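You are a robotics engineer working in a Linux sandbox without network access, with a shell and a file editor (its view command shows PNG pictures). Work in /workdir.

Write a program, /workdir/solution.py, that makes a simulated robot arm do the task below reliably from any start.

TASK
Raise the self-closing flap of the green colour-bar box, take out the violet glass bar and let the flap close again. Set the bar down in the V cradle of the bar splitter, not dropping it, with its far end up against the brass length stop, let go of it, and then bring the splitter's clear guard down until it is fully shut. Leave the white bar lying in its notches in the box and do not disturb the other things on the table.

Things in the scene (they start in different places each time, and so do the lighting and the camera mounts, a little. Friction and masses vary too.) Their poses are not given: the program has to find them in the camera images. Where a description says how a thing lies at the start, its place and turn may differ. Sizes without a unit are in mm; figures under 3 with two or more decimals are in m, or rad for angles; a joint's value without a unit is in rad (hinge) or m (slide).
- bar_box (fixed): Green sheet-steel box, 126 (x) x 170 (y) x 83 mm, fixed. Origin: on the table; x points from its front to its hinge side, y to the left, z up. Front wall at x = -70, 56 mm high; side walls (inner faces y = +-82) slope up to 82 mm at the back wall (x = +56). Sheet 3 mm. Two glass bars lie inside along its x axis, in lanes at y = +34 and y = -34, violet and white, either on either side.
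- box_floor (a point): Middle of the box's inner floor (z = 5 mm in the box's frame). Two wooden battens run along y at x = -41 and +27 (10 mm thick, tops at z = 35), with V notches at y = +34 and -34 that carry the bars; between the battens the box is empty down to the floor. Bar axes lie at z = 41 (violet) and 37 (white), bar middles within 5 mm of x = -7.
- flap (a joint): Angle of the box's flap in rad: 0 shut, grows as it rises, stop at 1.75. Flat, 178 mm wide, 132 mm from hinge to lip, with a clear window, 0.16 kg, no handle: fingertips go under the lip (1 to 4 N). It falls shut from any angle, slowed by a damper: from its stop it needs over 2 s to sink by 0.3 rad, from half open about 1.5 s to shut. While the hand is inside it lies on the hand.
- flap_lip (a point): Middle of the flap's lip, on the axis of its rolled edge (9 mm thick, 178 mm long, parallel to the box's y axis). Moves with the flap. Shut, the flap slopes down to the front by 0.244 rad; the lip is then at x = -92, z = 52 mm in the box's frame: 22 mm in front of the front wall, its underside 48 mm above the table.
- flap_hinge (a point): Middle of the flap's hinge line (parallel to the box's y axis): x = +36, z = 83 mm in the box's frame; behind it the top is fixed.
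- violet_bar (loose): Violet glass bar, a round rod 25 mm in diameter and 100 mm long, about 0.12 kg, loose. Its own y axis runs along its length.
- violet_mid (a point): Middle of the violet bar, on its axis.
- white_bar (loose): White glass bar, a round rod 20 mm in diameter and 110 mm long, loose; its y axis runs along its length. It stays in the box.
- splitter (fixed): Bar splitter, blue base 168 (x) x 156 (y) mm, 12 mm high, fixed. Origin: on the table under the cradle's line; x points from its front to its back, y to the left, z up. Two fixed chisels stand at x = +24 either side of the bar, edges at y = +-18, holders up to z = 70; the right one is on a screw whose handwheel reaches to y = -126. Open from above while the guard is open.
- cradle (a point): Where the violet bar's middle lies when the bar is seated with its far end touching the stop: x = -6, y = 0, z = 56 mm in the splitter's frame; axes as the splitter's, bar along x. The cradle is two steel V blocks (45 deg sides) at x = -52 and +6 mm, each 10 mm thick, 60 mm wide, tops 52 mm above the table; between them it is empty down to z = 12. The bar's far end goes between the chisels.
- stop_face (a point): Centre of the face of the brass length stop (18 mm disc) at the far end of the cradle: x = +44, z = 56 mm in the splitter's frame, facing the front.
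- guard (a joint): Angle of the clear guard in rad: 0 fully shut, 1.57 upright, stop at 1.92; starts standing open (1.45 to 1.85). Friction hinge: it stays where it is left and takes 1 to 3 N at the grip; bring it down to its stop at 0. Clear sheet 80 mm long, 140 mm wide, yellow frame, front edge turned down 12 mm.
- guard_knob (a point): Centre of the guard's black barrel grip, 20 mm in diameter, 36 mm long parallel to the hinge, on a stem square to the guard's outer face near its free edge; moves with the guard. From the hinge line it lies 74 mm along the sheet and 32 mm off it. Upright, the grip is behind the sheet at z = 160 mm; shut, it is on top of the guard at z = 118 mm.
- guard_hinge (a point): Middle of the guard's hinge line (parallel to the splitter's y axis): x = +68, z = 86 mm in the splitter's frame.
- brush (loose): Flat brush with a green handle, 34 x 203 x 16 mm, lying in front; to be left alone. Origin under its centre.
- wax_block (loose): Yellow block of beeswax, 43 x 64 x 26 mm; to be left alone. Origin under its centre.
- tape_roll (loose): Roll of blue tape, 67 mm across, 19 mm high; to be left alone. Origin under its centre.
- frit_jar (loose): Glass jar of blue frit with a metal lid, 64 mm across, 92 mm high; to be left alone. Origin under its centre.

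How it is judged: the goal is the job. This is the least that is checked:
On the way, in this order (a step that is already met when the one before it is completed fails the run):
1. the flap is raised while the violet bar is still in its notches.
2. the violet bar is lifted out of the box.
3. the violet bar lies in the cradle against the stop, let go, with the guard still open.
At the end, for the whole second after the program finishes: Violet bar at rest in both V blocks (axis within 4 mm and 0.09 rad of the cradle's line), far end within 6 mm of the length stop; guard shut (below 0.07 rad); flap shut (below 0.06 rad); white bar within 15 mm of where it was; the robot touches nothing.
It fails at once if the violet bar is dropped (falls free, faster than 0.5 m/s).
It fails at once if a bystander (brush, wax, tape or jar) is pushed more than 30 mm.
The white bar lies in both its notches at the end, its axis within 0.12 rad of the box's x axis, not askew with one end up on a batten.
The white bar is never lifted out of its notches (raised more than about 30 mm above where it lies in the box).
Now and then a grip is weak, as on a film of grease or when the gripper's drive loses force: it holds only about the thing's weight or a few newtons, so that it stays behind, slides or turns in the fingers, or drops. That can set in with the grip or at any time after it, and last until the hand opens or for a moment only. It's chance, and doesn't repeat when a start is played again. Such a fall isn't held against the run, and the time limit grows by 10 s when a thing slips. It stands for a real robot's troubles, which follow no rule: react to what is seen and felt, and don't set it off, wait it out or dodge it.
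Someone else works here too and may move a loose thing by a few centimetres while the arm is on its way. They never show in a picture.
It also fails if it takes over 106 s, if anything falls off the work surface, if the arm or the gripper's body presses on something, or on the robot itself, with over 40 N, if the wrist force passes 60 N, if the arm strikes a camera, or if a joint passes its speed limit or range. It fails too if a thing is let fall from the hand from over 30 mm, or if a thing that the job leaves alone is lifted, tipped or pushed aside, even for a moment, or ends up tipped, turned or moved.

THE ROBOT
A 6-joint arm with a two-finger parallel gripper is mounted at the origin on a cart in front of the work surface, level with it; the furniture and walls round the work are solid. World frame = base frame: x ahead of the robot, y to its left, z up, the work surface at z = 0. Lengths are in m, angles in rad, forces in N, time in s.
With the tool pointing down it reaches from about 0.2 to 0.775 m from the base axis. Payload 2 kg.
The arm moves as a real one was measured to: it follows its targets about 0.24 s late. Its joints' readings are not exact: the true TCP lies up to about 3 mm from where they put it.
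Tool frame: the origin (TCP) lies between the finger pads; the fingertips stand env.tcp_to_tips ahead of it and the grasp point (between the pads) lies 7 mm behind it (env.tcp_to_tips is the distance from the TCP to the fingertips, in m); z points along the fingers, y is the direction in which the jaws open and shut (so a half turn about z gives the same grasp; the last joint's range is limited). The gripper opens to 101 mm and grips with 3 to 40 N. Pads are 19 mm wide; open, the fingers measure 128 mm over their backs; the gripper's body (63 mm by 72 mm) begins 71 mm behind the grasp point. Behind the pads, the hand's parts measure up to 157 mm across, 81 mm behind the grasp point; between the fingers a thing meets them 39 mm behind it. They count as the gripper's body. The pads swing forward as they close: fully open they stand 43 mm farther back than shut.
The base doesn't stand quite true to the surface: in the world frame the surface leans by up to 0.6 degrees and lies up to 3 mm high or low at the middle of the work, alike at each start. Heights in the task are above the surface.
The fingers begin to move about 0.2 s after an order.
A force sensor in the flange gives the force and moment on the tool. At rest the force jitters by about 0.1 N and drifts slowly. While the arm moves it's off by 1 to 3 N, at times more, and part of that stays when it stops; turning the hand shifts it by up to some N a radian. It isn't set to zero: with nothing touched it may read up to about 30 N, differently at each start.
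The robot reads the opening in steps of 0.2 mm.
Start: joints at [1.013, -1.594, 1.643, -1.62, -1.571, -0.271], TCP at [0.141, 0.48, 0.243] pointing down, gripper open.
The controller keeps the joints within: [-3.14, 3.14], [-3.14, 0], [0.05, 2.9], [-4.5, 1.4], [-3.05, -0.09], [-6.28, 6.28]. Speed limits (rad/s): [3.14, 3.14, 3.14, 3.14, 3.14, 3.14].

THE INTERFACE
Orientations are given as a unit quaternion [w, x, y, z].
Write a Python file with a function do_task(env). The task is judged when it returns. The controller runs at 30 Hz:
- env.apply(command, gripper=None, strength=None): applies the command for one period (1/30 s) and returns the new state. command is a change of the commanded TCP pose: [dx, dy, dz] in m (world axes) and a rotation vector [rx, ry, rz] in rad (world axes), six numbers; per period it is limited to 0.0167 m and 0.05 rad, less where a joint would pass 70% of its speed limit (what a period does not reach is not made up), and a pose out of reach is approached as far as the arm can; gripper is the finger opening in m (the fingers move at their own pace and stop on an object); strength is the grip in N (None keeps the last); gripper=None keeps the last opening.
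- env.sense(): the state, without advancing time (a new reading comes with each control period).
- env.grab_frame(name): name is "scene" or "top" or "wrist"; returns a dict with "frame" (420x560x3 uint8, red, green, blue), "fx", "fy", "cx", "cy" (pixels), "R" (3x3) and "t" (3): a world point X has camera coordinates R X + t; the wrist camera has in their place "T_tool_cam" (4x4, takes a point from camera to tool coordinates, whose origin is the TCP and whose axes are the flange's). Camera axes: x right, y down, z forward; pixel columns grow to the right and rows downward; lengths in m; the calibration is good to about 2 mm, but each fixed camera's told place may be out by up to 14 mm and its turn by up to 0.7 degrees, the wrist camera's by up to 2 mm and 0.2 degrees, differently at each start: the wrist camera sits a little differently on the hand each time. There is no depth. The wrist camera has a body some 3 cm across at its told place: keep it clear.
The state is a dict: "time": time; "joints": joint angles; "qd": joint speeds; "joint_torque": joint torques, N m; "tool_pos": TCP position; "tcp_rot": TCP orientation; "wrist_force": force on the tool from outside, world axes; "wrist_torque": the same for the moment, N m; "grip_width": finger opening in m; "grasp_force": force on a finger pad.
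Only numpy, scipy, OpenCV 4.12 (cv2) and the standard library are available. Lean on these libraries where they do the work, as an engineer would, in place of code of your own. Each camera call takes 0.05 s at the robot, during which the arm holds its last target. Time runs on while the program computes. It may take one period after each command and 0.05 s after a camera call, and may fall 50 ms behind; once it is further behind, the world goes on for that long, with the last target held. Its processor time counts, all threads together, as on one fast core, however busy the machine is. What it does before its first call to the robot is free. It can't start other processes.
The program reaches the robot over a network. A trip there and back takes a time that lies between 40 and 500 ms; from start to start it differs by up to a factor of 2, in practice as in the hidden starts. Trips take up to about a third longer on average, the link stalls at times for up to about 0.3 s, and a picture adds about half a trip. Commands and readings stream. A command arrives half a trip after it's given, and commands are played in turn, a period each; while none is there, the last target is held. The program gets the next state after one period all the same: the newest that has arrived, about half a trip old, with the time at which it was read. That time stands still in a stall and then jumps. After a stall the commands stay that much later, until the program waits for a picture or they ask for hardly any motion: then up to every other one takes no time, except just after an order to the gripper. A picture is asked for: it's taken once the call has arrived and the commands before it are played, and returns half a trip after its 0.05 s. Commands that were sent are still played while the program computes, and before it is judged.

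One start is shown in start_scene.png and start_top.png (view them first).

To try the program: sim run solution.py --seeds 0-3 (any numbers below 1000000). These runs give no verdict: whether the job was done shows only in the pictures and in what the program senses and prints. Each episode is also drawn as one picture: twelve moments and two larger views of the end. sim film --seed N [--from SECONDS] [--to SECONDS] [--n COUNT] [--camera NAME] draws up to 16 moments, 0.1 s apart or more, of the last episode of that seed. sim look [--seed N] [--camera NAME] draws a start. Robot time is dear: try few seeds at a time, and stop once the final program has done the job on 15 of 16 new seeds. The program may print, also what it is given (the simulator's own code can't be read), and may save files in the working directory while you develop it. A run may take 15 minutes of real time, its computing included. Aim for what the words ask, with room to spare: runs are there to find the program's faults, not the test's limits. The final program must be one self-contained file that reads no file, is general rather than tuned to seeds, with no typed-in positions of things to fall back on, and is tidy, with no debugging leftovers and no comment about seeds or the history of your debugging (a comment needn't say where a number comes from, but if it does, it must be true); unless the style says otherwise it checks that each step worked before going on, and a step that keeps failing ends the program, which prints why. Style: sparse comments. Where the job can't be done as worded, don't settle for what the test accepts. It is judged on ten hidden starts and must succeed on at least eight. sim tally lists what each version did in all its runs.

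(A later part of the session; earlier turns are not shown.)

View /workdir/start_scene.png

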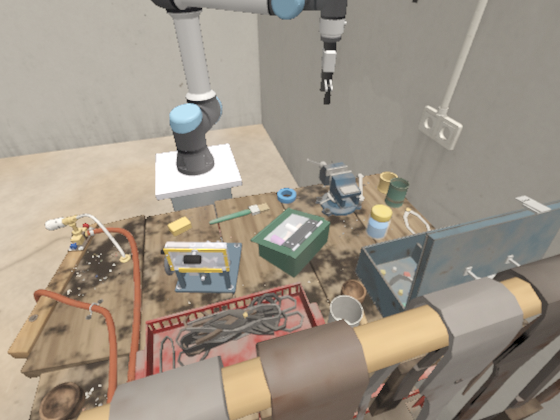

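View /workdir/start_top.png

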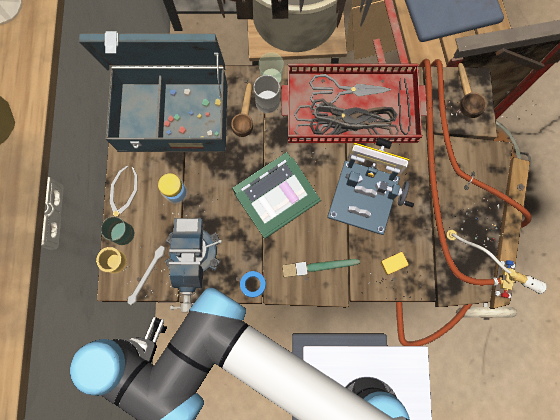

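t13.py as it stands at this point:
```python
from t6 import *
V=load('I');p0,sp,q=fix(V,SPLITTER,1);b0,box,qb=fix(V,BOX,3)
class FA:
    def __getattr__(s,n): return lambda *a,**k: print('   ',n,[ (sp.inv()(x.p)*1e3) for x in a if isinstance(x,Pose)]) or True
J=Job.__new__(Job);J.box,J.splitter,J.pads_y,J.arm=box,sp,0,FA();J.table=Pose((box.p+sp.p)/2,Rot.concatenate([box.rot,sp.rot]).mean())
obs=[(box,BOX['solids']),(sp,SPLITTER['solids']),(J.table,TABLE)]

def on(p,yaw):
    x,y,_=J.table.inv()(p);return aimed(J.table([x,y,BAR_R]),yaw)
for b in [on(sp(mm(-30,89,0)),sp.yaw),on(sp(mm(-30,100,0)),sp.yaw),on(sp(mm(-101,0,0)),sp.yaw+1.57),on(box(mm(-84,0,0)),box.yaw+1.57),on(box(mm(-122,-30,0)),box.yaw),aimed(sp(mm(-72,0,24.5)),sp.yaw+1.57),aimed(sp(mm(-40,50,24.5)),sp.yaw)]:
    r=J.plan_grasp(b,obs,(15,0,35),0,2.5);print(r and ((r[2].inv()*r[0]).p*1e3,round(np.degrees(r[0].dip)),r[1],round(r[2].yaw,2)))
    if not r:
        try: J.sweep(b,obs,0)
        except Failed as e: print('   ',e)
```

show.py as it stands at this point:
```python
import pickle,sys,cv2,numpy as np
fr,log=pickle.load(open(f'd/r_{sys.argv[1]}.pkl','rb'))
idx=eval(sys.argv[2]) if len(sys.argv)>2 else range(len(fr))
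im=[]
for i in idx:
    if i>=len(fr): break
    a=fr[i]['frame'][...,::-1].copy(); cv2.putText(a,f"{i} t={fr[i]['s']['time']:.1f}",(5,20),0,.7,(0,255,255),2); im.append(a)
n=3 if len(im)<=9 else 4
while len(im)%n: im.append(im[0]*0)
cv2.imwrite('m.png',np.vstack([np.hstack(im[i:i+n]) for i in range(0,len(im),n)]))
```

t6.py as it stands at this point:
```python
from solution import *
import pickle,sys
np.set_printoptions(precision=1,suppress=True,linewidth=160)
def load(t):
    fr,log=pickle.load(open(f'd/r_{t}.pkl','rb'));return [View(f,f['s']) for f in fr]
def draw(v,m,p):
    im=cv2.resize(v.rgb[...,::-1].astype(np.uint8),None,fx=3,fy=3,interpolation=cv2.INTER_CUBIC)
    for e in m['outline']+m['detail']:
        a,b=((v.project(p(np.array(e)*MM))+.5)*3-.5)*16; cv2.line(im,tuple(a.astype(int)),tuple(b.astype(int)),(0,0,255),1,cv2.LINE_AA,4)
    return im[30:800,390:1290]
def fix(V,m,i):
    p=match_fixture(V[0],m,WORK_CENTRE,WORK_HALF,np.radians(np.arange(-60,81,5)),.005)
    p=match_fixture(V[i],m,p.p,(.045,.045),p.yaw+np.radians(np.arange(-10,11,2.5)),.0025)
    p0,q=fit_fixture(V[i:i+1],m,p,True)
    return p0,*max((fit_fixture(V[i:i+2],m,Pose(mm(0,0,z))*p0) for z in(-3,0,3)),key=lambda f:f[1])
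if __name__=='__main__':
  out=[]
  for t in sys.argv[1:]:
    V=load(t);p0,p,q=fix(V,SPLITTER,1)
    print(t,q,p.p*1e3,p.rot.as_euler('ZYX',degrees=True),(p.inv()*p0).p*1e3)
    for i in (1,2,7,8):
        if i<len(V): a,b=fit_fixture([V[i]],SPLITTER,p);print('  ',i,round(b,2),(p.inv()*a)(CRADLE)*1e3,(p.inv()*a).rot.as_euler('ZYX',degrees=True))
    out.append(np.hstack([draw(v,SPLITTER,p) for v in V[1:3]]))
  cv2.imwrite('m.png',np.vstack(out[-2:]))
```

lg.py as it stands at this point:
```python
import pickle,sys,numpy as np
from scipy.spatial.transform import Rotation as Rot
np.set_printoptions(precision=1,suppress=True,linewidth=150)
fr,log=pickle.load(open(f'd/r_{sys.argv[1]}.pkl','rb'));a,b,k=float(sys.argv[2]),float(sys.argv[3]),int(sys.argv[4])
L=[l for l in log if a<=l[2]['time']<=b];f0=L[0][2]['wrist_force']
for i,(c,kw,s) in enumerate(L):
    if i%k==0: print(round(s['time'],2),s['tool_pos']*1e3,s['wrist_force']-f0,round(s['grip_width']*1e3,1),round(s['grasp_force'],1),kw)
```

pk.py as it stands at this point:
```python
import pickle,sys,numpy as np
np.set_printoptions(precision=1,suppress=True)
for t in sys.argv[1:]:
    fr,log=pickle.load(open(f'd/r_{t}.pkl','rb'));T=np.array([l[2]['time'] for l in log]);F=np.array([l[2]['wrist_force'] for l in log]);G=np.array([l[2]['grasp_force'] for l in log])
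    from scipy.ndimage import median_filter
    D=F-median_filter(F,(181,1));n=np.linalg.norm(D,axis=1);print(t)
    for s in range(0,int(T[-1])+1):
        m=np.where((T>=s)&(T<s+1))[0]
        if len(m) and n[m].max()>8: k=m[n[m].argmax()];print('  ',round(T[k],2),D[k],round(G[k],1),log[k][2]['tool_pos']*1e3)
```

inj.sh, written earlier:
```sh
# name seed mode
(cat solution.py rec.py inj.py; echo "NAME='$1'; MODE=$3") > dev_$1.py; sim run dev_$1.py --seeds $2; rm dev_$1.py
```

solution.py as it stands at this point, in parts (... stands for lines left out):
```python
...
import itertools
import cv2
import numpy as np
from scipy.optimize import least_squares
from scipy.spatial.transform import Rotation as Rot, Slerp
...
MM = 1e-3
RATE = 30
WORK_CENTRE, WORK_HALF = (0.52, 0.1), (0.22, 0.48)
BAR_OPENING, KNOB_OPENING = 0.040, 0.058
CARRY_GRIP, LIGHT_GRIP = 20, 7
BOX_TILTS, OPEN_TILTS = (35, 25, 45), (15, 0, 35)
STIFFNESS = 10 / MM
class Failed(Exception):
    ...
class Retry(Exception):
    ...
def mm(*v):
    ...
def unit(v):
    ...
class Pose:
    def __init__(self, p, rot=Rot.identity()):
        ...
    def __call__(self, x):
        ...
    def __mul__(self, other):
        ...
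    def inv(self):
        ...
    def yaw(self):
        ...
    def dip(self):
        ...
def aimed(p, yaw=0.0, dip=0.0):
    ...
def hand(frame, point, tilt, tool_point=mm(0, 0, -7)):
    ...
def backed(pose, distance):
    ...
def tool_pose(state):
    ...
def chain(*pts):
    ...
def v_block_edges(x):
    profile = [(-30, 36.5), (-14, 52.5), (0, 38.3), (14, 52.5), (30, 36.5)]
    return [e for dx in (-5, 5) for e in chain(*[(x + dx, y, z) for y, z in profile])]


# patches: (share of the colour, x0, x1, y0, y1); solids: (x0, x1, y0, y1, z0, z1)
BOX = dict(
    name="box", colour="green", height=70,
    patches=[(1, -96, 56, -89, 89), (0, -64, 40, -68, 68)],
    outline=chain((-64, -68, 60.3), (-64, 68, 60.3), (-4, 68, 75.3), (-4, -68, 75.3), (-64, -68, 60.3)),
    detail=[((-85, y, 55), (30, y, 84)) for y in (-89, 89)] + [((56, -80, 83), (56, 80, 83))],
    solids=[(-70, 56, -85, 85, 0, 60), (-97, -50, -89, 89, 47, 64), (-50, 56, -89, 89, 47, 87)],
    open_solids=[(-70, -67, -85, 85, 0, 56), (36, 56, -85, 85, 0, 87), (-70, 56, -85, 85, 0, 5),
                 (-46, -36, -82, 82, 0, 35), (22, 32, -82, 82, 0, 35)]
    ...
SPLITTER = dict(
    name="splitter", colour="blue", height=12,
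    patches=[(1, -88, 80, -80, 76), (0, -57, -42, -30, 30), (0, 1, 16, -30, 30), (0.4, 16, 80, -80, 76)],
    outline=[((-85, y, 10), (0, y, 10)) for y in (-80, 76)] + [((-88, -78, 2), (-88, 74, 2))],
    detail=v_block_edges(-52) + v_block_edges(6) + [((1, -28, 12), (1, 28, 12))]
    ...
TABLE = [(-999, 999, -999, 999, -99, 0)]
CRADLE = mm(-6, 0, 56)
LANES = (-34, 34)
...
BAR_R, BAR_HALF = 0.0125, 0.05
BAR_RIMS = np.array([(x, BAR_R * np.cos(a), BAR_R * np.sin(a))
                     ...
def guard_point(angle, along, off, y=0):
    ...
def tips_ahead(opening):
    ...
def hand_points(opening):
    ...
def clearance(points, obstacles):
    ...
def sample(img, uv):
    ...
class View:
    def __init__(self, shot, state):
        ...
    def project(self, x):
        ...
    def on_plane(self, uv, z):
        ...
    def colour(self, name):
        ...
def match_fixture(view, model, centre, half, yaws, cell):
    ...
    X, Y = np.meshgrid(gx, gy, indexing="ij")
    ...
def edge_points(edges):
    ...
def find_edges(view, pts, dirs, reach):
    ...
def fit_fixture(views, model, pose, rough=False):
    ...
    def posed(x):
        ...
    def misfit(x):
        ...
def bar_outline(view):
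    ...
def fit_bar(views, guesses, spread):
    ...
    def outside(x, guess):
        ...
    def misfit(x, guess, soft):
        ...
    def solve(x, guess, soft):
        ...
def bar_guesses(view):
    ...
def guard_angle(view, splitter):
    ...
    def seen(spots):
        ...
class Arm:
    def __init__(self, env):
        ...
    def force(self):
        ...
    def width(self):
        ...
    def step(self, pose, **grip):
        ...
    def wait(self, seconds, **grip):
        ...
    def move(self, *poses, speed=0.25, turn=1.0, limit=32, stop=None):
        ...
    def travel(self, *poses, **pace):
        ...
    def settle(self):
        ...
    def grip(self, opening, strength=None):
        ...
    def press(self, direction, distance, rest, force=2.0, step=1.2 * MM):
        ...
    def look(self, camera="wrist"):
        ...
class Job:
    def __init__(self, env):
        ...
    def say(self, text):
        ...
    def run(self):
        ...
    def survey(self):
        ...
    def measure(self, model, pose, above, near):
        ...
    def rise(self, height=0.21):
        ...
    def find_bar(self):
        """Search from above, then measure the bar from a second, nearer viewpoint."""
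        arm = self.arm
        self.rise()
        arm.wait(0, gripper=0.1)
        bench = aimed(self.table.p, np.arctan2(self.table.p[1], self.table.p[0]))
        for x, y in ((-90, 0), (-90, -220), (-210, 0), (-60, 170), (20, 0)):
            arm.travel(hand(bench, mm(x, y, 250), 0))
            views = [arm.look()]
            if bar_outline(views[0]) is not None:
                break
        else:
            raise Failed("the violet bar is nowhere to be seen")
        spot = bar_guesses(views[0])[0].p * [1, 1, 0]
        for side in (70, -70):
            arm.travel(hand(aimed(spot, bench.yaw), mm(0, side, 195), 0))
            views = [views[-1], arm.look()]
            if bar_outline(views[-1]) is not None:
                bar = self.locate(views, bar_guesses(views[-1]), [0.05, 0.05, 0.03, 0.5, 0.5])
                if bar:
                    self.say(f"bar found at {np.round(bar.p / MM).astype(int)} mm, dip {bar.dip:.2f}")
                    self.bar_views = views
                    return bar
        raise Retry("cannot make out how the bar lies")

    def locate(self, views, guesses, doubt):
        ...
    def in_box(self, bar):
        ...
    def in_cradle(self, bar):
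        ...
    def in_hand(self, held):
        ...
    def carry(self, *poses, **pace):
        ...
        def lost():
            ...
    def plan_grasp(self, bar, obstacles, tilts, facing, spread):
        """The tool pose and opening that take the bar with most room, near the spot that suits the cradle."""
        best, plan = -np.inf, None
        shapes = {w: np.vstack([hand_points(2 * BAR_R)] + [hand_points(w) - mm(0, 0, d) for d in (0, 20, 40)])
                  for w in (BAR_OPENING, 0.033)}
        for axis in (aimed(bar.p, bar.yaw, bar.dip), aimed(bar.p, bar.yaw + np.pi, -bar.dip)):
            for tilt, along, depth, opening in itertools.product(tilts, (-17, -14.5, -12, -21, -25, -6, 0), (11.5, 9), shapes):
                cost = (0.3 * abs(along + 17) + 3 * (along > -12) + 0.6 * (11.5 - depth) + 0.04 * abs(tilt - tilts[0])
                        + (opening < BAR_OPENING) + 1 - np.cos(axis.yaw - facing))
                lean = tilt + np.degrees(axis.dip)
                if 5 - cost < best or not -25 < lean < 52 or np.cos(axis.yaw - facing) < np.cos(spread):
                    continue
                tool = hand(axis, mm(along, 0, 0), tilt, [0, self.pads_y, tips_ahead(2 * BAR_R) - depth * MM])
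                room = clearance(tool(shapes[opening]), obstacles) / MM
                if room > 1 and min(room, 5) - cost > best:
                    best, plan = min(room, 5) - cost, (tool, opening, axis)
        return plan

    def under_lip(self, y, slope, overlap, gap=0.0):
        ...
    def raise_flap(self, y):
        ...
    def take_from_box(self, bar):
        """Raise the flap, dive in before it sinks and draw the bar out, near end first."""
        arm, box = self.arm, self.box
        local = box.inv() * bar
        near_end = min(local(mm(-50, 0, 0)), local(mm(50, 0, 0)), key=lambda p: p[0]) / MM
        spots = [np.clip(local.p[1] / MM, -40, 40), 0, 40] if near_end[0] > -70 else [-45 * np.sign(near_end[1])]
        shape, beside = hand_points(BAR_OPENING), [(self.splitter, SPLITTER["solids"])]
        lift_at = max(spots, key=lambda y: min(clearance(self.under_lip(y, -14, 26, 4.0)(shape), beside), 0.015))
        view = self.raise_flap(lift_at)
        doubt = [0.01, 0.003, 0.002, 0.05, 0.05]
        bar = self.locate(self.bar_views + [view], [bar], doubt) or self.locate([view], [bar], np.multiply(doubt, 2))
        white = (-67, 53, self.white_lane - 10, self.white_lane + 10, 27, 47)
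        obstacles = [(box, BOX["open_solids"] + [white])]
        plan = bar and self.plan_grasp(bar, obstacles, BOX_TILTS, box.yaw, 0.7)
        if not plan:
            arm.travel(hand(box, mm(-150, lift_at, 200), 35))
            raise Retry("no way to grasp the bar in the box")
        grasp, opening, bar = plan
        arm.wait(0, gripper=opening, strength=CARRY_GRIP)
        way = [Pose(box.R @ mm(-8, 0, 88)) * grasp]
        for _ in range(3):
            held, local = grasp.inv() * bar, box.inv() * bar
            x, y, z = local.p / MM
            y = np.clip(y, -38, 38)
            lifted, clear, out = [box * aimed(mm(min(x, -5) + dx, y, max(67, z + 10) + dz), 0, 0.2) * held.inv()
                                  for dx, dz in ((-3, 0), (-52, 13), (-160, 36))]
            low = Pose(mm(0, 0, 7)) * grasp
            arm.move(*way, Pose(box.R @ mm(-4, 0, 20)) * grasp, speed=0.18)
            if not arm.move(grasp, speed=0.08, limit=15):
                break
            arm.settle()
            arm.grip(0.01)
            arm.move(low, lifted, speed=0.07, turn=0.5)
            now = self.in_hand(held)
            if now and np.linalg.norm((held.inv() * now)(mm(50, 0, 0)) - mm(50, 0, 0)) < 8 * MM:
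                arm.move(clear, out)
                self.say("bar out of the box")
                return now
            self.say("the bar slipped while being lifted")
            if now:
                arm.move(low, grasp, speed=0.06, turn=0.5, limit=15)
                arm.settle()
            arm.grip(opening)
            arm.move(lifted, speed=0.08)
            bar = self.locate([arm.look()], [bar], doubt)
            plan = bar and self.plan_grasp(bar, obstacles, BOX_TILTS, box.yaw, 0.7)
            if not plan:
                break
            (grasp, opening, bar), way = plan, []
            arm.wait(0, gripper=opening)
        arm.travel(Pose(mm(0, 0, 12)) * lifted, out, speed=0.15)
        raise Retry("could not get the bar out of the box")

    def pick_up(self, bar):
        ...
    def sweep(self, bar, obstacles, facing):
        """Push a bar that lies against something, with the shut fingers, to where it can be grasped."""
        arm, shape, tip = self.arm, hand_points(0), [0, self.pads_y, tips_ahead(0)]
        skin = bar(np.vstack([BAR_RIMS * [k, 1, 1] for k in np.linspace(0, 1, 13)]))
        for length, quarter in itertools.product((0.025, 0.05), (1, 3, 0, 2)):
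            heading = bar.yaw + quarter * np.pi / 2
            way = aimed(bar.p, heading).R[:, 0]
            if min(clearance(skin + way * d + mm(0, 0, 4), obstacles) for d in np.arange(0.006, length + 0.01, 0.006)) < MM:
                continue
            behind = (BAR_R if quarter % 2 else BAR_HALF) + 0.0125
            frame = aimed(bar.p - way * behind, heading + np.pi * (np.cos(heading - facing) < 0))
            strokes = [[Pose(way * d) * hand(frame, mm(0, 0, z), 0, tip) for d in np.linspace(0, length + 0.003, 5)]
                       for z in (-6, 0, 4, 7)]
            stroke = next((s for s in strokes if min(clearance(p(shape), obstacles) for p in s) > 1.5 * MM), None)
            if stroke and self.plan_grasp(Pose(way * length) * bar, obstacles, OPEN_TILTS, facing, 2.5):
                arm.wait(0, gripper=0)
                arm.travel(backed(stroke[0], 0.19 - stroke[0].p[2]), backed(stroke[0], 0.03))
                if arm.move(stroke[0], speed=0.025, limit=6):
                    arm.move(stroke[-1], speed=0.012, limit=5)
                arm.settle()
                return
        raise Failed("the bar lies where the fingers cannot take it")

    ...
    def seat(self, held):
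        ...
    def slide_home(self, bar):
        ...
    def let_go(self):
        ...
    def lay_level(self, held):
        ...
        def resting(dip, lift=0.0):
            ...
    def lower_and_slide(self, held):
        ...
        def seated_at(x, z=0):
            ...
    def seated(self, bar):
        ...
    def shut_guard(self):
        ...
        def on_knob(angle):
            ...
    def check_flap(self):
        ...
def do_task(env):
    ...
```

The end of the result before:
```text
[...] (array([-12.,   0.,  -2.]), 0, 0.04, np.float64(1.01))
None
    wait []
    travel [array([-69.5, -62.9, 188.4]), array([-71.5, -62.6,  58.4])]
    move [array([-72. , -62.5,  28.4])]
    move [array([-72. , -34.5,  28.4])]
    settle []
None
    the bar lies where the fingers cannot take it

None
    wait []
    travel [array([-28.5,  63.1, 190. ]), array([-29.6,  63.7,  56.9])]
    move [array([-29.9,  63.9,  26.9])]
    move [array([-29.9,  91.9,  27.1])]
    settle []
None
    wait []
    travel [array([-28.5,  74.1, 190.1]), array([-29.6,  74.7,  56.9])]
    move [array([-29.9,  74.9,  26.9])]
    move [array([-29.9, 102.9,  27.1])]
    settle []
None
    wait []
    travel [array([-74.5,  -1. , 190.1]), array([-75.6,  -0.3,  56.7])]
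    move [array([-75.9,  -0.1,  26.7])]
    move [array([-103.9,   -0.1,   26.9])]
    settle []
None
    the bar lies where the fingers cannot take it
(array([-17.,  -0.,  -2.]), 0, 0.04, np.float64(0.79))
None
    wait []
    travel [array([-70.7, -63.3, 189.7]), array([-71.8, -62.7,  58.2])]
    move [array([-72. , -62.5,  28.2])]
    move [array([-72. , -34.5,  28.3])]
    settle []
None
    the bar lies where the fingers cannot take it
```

```bash
cd /workdir; python3 - <<'E'
exec(open('ed.py').read())
rep('''hand(frame, mm(0, 0, z), 0, tip) for d in np.linspace(0, length + 0.003, 5)]
                       for z in (-6, 0, 4, 7)]''','''hand(frame, mm(0, y, z), 0, tip) for d in np.linspace(0, length + 0.003, 5)]
                       for y in ((0, -16, 16) if quarter % 2 else (0,)) for z in (-6, 0, 4, 7)]''')
save()
E
python3 t13.py | tail -7; bash inj.sh J 41 "(0.030,1.88,0.5)" > D.txt & bash inj.sh H 44 "(0.030,2.05,0.5)" > E.txt &  bash inj.sh I 33 "(0.030,4.4,0.5)" > F.txt; wait; cat D.txt E.txt F.txt
```

```text
    settle []
None
    wait []
    travel [array([-22.6,  24.2, 189.8]), array([-23.7,  24.8,  58.2])]
    move [array([-24. ,  25. ,  28.2])]
    move [array([-24. ,  53. ,  28.4])]
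    settle []
seed 41: ran (100.63 s, 1.01 s of it while the program computed)
  peaks (forces smoothed over 0.04 s; joint_speed as a share of its limit): {'wrist_N': 5.71, 'joint_speed': 0.51}
  printed:
    8.1 s: splitter at [553 -48   2] mm, turned -0.267, 92% of edges matched
    13.4 s: box at [598 305   2] mm, turned 0.895, 94% of edges matched
    19.0 s: flap raised
    INJECT (0.03, 1.88, 0.5) 23.9083 [0.5565142  0.30814948 0.06748917]
    24.6 s: bar out of the box
    24.9 s: the bar has dropped
    36.0 s: bar found at [548 292  47] mm, dip 0.62
    42.5 s: flap raised
    43.5 s: no way to grasp the bar in the box
    54.4 s: bar found at [548 292  46] mm, dip 0.61
    60.9 s: flap raised
    61.9 s: no way to grasp the bar in the box
    72.9 s: bar found at [548 292  46] mm, dip 0.61
    79.4 s: flap raised
    80.4 s: no way to grasp the bar in the box
    91.5 s: bar found at [548 292  46] mm, dip 0.61
    98.2 s: flap raised
    99.2 s: no way to grasp the bar in the box
    stopped: the bar could not be seated
seed 41 drawn, picture: /workdir/pics/film_23_41.png
1 run
seed 44: ran (72.18 s, 0.72 s of it while the program computed)
  peaks (forces smoothed over 0.04 s; joint_speed as a share of its limit): {'wrist_N': 13.71, 'joint_speed': 0.5}
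  printed:
    8.9 s: splitter at [600 -21   3] mm, turned -0.295, 96% of edges matched
    14.5 s: box at [576 232   2] mm, turned 1.007, 96% of edges matched
    20.3 s: flap raised
    INJECT (0.03, 2.05, 0.5) 25.6167 [0.5923369  0.1933846  0.06810766]
    26.2 s: bar out of the box
    26.7 s: the bar has dropped
    31.3 s: bar found at [507  70  14] mm, dip -0.01
    51.3 s: set down with 0.4 N, pushed to the stop with 6.7 N
    54.3 s: bar lies -0.5 mm from the stop, 0.0 mm aside, turned -0.003, dip 0.007
    56.8 s: guard at 1.875 rad
    64.7 s: guard pressed home with 9.3 N
    67.9 s: guard at -0.020 rad
    70.7 s: flap shut, job done
seed 44 drawn, picture: /workdir/pics/film_25_44.png
1 run
seed 33: ran (60.21 s, 0.51 s of it while the program computed)
  peaks (forces smoothed over 0.04 s; joint_speed as a share of its limit): {'wrist_N': 15.6, 'joint_speed': 0.5}
  printed:
    8.3 s: splitter at [532  -7   1] mm, turned -0.298, 91% of edges matched
    13.6 s: box at [588 317   0] mm, turned 0.790, 92% of edges matched
    19.2 s: flap raised
    25.0 s: bar out of the box
    INJECT (0.03, 4.4, 0.5) 26.7667 [0.45752083 0.01835345 0.12017457]
    27.7 s: the bar has dropped
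    32.3 s: bar found at [503   1  56] mm, dip -0.01
    41.1 s: slid to the stop with 10.0 N
    43.3 s: bar lies -0.9 mm from the stop, 0.1 mm aside, turned -0.002, dip 0.010
    45.7 s: guard at 1.510 rad
    53.1 s: guard pressed home with 11.3 N
    56.1 s: guard at -0.020 rad
    58.8 s: flap shut, job done
seed 33 drawn, picture: /workdir/pics/film_24_33.png
1 run
```

```bash
cd /workdir; python3 show.py J "range(6,12)"; cat > t14.py <<'E'
from t6 import *
V=load('J');p0,sp,q=fix(V,SPLITTER,1);b0,box,qb=fix(V,BOX,3)
for vs in ([7,8],[8,9],[9,10],[8,9,10],[10,11],[9,10,11],[9,10,11,12]):
    b=fit_bar([V[i] for i in vs],bar_guesses(V[vs[0]]) if bar_outline(V[vs[0]]) is not None else bar_guesses(V[vs[1]]),[.05,.05,.03,.5,.5]) if any(bar_outline(V[i]) is not None for i in vs) else None
    if b: l=box.inv()*b;print(vs,l.p*1e3,l.yaw,l.dip,l(mm(50,0,0))*1e3,l(mm(-50,0,0))*1e3)
    else: print(vs,None)
E
python3 t14.py
```

View /workdir/m.png

```text
[7, 8] None
[8, 9] None
[9, 10] [-11.   22.3  -3.6] -0.06120094020948116 0.8387876079990343 [ 22.3  20.3 -40.8] [-44.4  24.4  33.6]
Traceback (most recent call last):
  File "/workdir/t14.py", line 4, in <module>
    b=fit_bar([V[i] for i in vs],bar_guesses(V[vs[0]]) if bar_outline(V[vs[0]]) is not None else bar_guesses(V[vs[1]]),[.05,.05,.03,.5,.5]) if any(bar_outline(V[i]) is not None for i in vs) else None
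                                                                                                 ~~~~~~~~~~~^^^^^^^^^^
  File "/workdir/solution.py", line 322, in bar_guesses
    patch = view.on_plane(bar_outline(view), z)[:, :2]
            ~~~~~~~~~~~~~^^^^^^^^^^^^^^^^^^^^^^
  File "/workdir/solution.py", line 177, in on_plane
    rays = np.c_[(uv - self.c) / self.f, np.ones(len(uv))] @ self.cam.R.T
                  ~~~^~~~~~~~
TypeError: unsupported operand type(s) for -: 'NoneType' and 'float'
```

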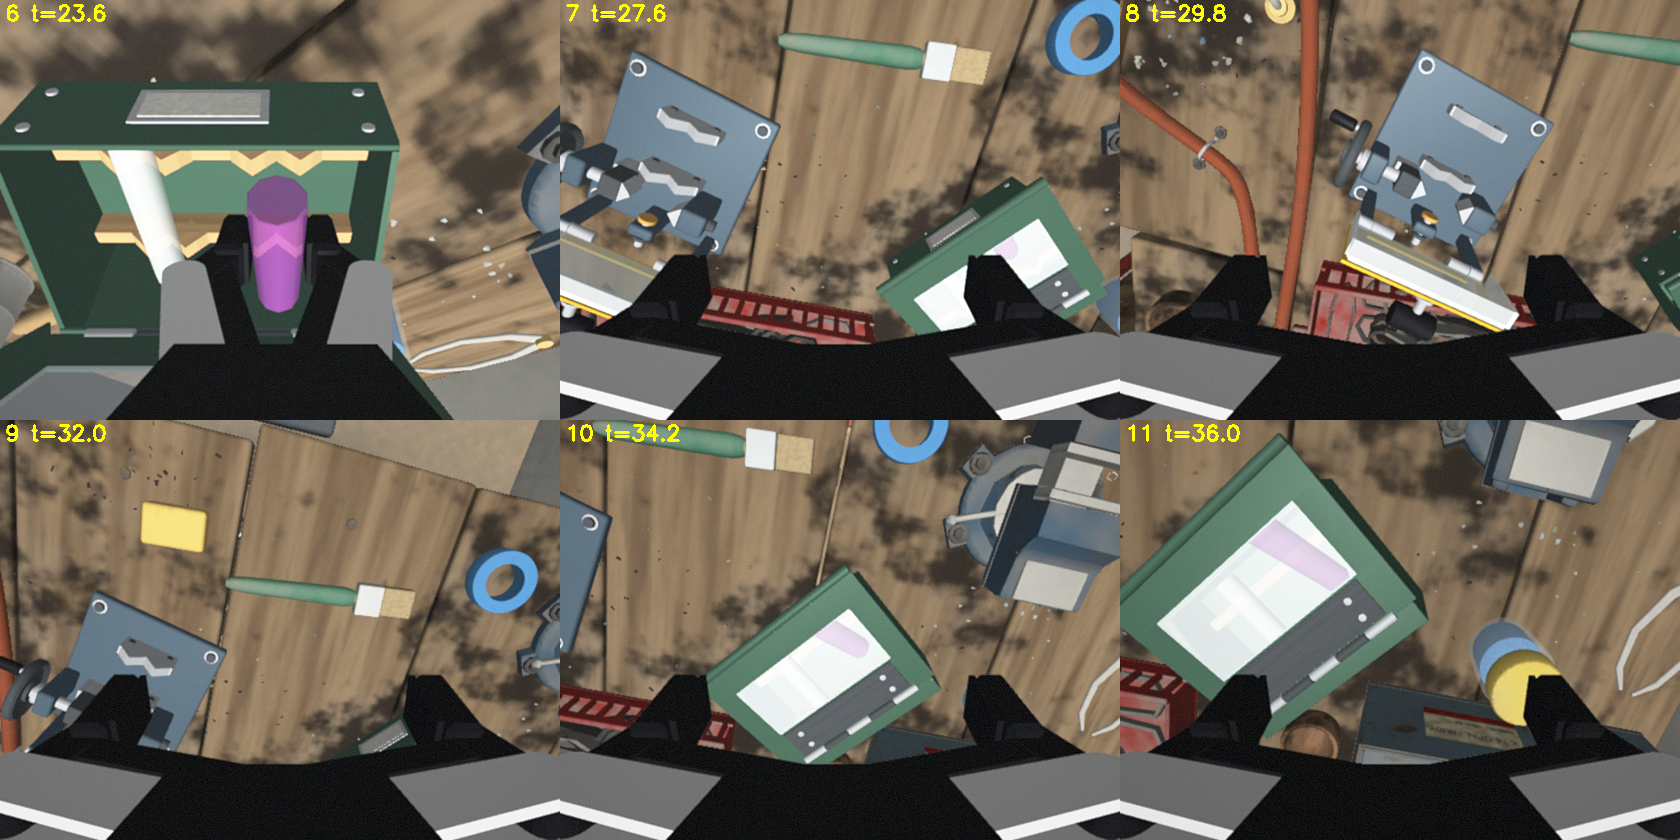

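```bash
cd /workdir; python3 - <<'E'
exec(open('ed.py').read())
rep("lean = tilt + np.degrees(axis.dip)","lean = tilt - np.degrees(axis.dip)")
rep("not -25 < lean < 52","not -15 < lean < 52")
rep("(-46, -36, -82, 82, 0, 35), (22, 32, -82, 82, 0, 35)]","(-46, -36, -82, 82, 0, 35), (22, 32, -82, 82, 0, 35), (15, 56, -89, 89, 95, 150), (-10, 56, -89, 89, 150, 215)]")
rep('''            lifted, clear, out = [box * aimed(mm(min(x, -5) + dx, y, max(67, z + 10) + dz), 0, 0.2) * held.inv()
                                  for dx, dz in ((-3, 0), (-52, 13), (-160, 36))]''','''            x, z = min(x, -5) - 3, max(67, z + 10, 64 - 0.2 * x)
            lifted, clear, out = [box * aimed(p, 0, 0.2) * held.inv()
                                  for p in (mm(x, y, z), mm(x - 49, y, z + 13), mm(-168, y, 103))]''')
rep('''        for x, y in ((-90, 0), (-90, -220), (-210, 0), (-60, 170), (20, 0)):
            arm.travel(hand(bench, mm(x, y, 250), 0))''','''        for x, y in ((-50, 0), (-40, 170), (-200, 0), (-70, -220), (40, 0)):
            arm.travel(hand(bench, mm(x, y, 290), 0))''')
save()
E
cat > t14.py <<'E'
from t6 import *
V=load('J');p0,sp,q=fix(V,SPLITTER,1);b0,box,qb=fix(V,BOX,3)
J=Job.__new__(Job);J.pads_y=0
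b=fit_bar(V[10:13],bar_guesses(V[11]),[.05,.05,.03,.5,.5]);l=box.inv()*b;print(l.p*1e3,l.yaw,l.dip)
for l in [l]+[aimed(mm(x,y,z),a,d) for x,y,z,a,d in((-12,34,41,0,0),(-2,34,41,0,0),(-17,34,41,0,0),(-25,34,55,0,.37),(-30,34,57,0,.37),(-55,34,56,0,.7),(-10,10,47,.2,0),(-10,60,45,0,0))]:
    r=J.plan_grasp(box*l,[(box,BOX['open_solids']+[(-67,53,-44,-24,27,47)])],BOX_TILTS,box.yaw,.7)
    print(l.p*1e3,r and ((r[2].inv()*r[0])(mm(0,0,-4.5))*1e3,round(np.degrees((r[2].inv()*r[0]).dip)),r[1]))
E
python3 t14.py;  bash inj.sh J 41 "(0.030,1.88,0.5)" > D.txt & bash inj.sh K 42 "(0.0248,1.6,99)" > E.txt; wait; cat D.txt E.txt
```

```text
[-38.9  32.2  46.5] 0.036844781300300375 0.7229773833408107
[-38.9  32.2  46.5] (array([-17.,  -0.,  -0.]), 45, 0.04)
[-12.  34.  41.] (array([-12.,   0.,   0.]), 35, 0.04)
[-2. 34. 41.] (array([-17.,  -0.,   0.]), 35, 0.04)
[-17.  34.  41.] (array([-6., -0.,  0.]), 35, 0.04)
[-25.  34.  55.] (array([-17.,   0.,   0.]), 35, 0.04)
[-30.  34.  57.] (array([-17.,  -0.,   0.]), 35, 0.04)
[-55.  34.  56.] (array([-25.,   0.,  -0.]), 45, 0.04)
[-10.  10.  47.] (array([-14.5,  -0. ,  -0. ]), 25, 0.033)
[-10.  60.  45.] None
seed 41: ran (68.74 s, 0.54 s of it while the program computed)
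  peaks (forces smoothed over 0.04 s; joint_speed as a share of its limit): {'wrist_N': 19.18, 'joint_speed': 0.51}
  printed:
    8.1 s: splitter at [553 -48   2] mm, turned -0.267, 92% of edges matched
    13.4 s: box at [598 305   2] mm, turned 0.895, 94% of edges matched
    19.0 s: flap raised
    INJECT (0.03, 1.88, 0.5) 23.9167 [0.55651631 0.30815324 0.06748704]
    24.6 s: bar out of the box
    24.9 s: the bar has dropped
    30.1 s: bar found at [545 294  53] mm, dip 0.71
    36.7 s: flap raised
    43.1 s: bar out of the box
    50.9 s: set down with 4.2 N, pushed to the stop with 12.4 N
    53.2 s: bar lies -0.6 mm from the stop, 0.2 mm aside, turned 0.003, dip 0.012
    55.5 s: guard at 1.535 rad
    61.7 s: guard pressed home with 9.7 N
    64.7 s: guard at 0.000 rad
    67.3 s: flap shut, job done
seed 41 drawn, picture: /workdir/pics/film_27_41.png
1 run
seed 42: ran (88.61 s, 0.71 s of it while the program computed)
  peaks (forces smoothed over 0.04 s; joint_speed as a share of its limit): {'wrist_N': 13.68, 'joint_speed': 0.48}
  printed:
    8.9 s: splitter at [594 -38   2] mm, turned -0.354, 92% of edges matched
    14.8 s: box at [572 307   1] mm, turned 0.925, 95% of edges matched
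    20.7 s: flap raised
    INJECT (0.0248, 1.6, 99) 25.3167 [0.58480742 0.26806554 0.06620065]
    26.9 s: bar out of the box
    30.0 s: the bar is felt but not clearly seen in the fingers
    38.7 s: set down with 0.2 N, pushed to the stop with -0.4 N
    46.6 s: bar found at [485 133  13] mm, dip -0.00
    67.2 s: set down with 1.9 N, pushed to the stop with 5.3 N
    70.2 s: bar lies -1.1 mm from the stop, 0.2 mm aside, turned -0.003, dip 0.013
    72.9 s: guard at 1.530 rad
    80.7 s: guard pressed home with 9.9 N
    84.1 s: guard at 0.000 rad
    87.1 s: flap shut, job done
seed 42 drawn, picture: /workdir/pics/film_26_42.png
1 run
```

```bash
cd /workdir; python3 show.py K "range(6,12)"; python3 lg.py K 25 40 10; python3 pk.py J K
```

View /workdir/m.png

```text
25.01 [585.8 268.7  61.1] [0. 0. 0.] 24.0 17.8 {}
25.35 [584.8 268.   66.3] [ 1.1  0.3 -0.6] 24.0 17.8 {'gripper': 0.0248}
26.15 [584.7 267.9  66.8] [ 1.   0.5 -0.5] 24.9 1.9 {'gripper': 0.0248}
26.48 [581.9 264.4  67.9] [ 1.6  0.7 -0.1] 24.9 1.9 {'gripper': 0.0248}
26.82 [552.2 223.7  81.3] [1.4 2.4 1.3] 24.9 1.5 {'gripper': 0.0248}
27.15 [508.7 165.4  97.4] [ 0.9  1.3 -0.4] 24.9 1.7 {'gripper': 0.0248}
27.48 [492.3 142.9 102.8] [1.6 0.8 2.1] 24.9 0.0 {'gripper': 0.0248}
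27.82 [491.1 113.7 106.1] [ 1.2  0.9 -0.9] 24.9 0.0 {'gripper': 0.0248}
28.16 [491.4  77.9 109.8] [2.3 0.2 2.1] 24.9 0.0 {'gripper': 0.0248}
28.49 [491.7  42.1 113.7] [ 3.2 -0.3  0.8] 24.9 0.0 {'gripper': 0.0248}
28.82 [496.2   7.6 118. ] [1.8 0.4 0.7] 24.9 0.0 {'gripper': 0.0248}
29.16 [542.1 -18.1 122.9] [2.8 0.3 1.3] 24.9 0.0 {'gripper': 0.0248}
29.48 [556.2 -24.  123.5] [ 2.3 -0.4  1.6] 24.9 0.0 {'gripper': 0.0248}
30.27 [557.5 -24.6 123.5] [2.5 0.1 1.5] 24.9 0.0 {'gripper': 0.0248}
30.61 [558.3 -24.8 121.9] [2.  0.3 1.9] 24.9 0.0 {'gripper': 0.0248}
30.95 [567.5 -28.3  97.5] [ 3.  -0.2  2.7] 24.9 0.0 {'gripper': 0.0248}
31.27 [570.2 -29.3  75.7] [ 2.  -0.2  1.2] 24.9 0.0 {'gripper': 0.0248}
31.62 [571.3 -29.7  67. ] [3.1 0.1 1.7] 24.9 0.0 {'gripper': 0.0248}
31.93 [572.3 -30.1  59.2] [2.8 0.2 1.8] 24.9 0.0 {'gripper': 0.0248}
32.27 [572.5 -30.2  57.8] [2.7 0.1 2.2] 24.9 0.0 {'gripper': 0.0248}
32.6 [572.5 -30.2  57.6] [2.6 0.1 2.1] 24.9 0.0 {'gripper': 0.0248}
32.95 [572.5 -30.2  55.6] [ 2.6 -0.   2. ] 24.9 0.0 {'gripper': 0.0248}
33.27 [572.5 -30.2  55.3] [ 2.8 -0.1  2. ] 24.9 0.0 {'gripper': 0.0248}
33.61 [572.5 -30.3  55.2] [ 2.8 -0.2  1.9] 24.9 0.0 {'gripper': 0.0248}
33.95 [572.5 -30.2  54.2] [3. 0. 2.] 24.9 0.0 {'gripper': 0.0248}
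34.27 [572.5 -30.3  54.1] [3.  0.  2.1] 24.9 0.0 {'gripper': 0.0248}
34.59 [572.6 -30.3  53.9] [2.7 0.1 2.3] 24.9 0.0 {'gripper': 0.0248}
34.94 [572.6 -30.3  53. ] [2.9 0.3 2.2] 24.9 0.0 {'gripper': 0.0248}
35.28 [572.6 -30.3  52.9] [2.9 0.3 1.9] 24.9 0.0 {'gripper': 0.0248}
35.61 [572.6 -30.3  52.9] [2.7 0.  1.9] 24.9 0.0 {'gripper': 0.0248}
35.93 [572.6 -30.3  52.9] [ 2.8 -0.1  2.2] 24.9 0.0 {'gripper': 0.0248}
36.28 [573.4 -30.6  52.9] [ 2.5 -0.2  1.8] 24.9 0.0 {'gripper': 0.0248}
36.61 [576.1 -31.6  52.9] [2.6 0.1 1.5] 24.9 0.0 {'gripper': 0.0248}
36.94 [576.7 -31.8  52.9] [ 2.7 -0.   1.5] 24.9 0.0 {'gripper': 0.0248}
37.28 [576.8 -31.8  52.9] [ 2.7 -0.1  1.5] 24.9 0.0 {'gripper': 0.0248}
37.62 [577.6 -32.1  52.9] [ 2.7 -0.1  1.8] 24.9 0.0 {'gripper': 0.0248}
37.78 [577.8 -32.2  52.9] [ 2.7 -0.2  1.8] 24.9 0.0 {'gripper': 0.0248}
38.27 [577.9 -32.2  52.9] [ 2.6 -0.1  1.7] 24.9 0.0 {'gripper': 0.0248}
38.6 [578.7 -32.5  53. ] [ 2.7 -0.2  1.5] 24.9 0.0 {'gripper': 0.0248}
38.94 [579.  -32.6  53. ] [ 2.8 -0.4  2. ] 24.9 0.0 {}
39.27 [579.  -32.7  53. ] [ 2.6 -0.2  1.8] 37.1 0.0 {}
39.61 [579.  -32.7  52.9] [ 2.8 -0.4  1.7] 40.0 0.0 {}
39.94 [578.1 -32.3  56.8] [2.9 0.1 1.6] 40.0 0.0 {}
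J
   21.75 [ 4.7 -7.8  3.2] 4.4 [560.9 313.1  38.8]
   38.86 [-8.7 -6.3 12.9] 0.0 [539.4 283.7  63.7]
   50.94 [-11.2   3.6   4.4] 7.9 [531.5 -43.2  54.2]
   51.06 [-11.2   3.8   4. ] 7.9 [531.5 -43.2  54.2]
   60.97 [-2.5  1.9  8.4] 10.1 [545.9 -46.9 110.8]
   61.89 [-3.8  2.1 12.4] 9.3 [545.9 -46.9 110.7]
   62.04 [-3.8  2.3 11.9] 9.3 [545.9 -46.9 110.7]
K
   23.76 [-7.6  1.   5.5] 6.7 [587.1 270.7  38.4]
   75.65 [-2.6 -9.3  4.5] 5.5 [684.4 -71.5 158.3]
   79.99 [-2.4  0.9 10. ] 9.3 [587.6 -35.6 110.6]
   80.96 [-0.1  0.3 11.6] 9.0 [587.6 -35.6 110. ]
   81.19 [-0.2  0.3 11.9] 9.0 [587.6 -35.6 110. ]
```

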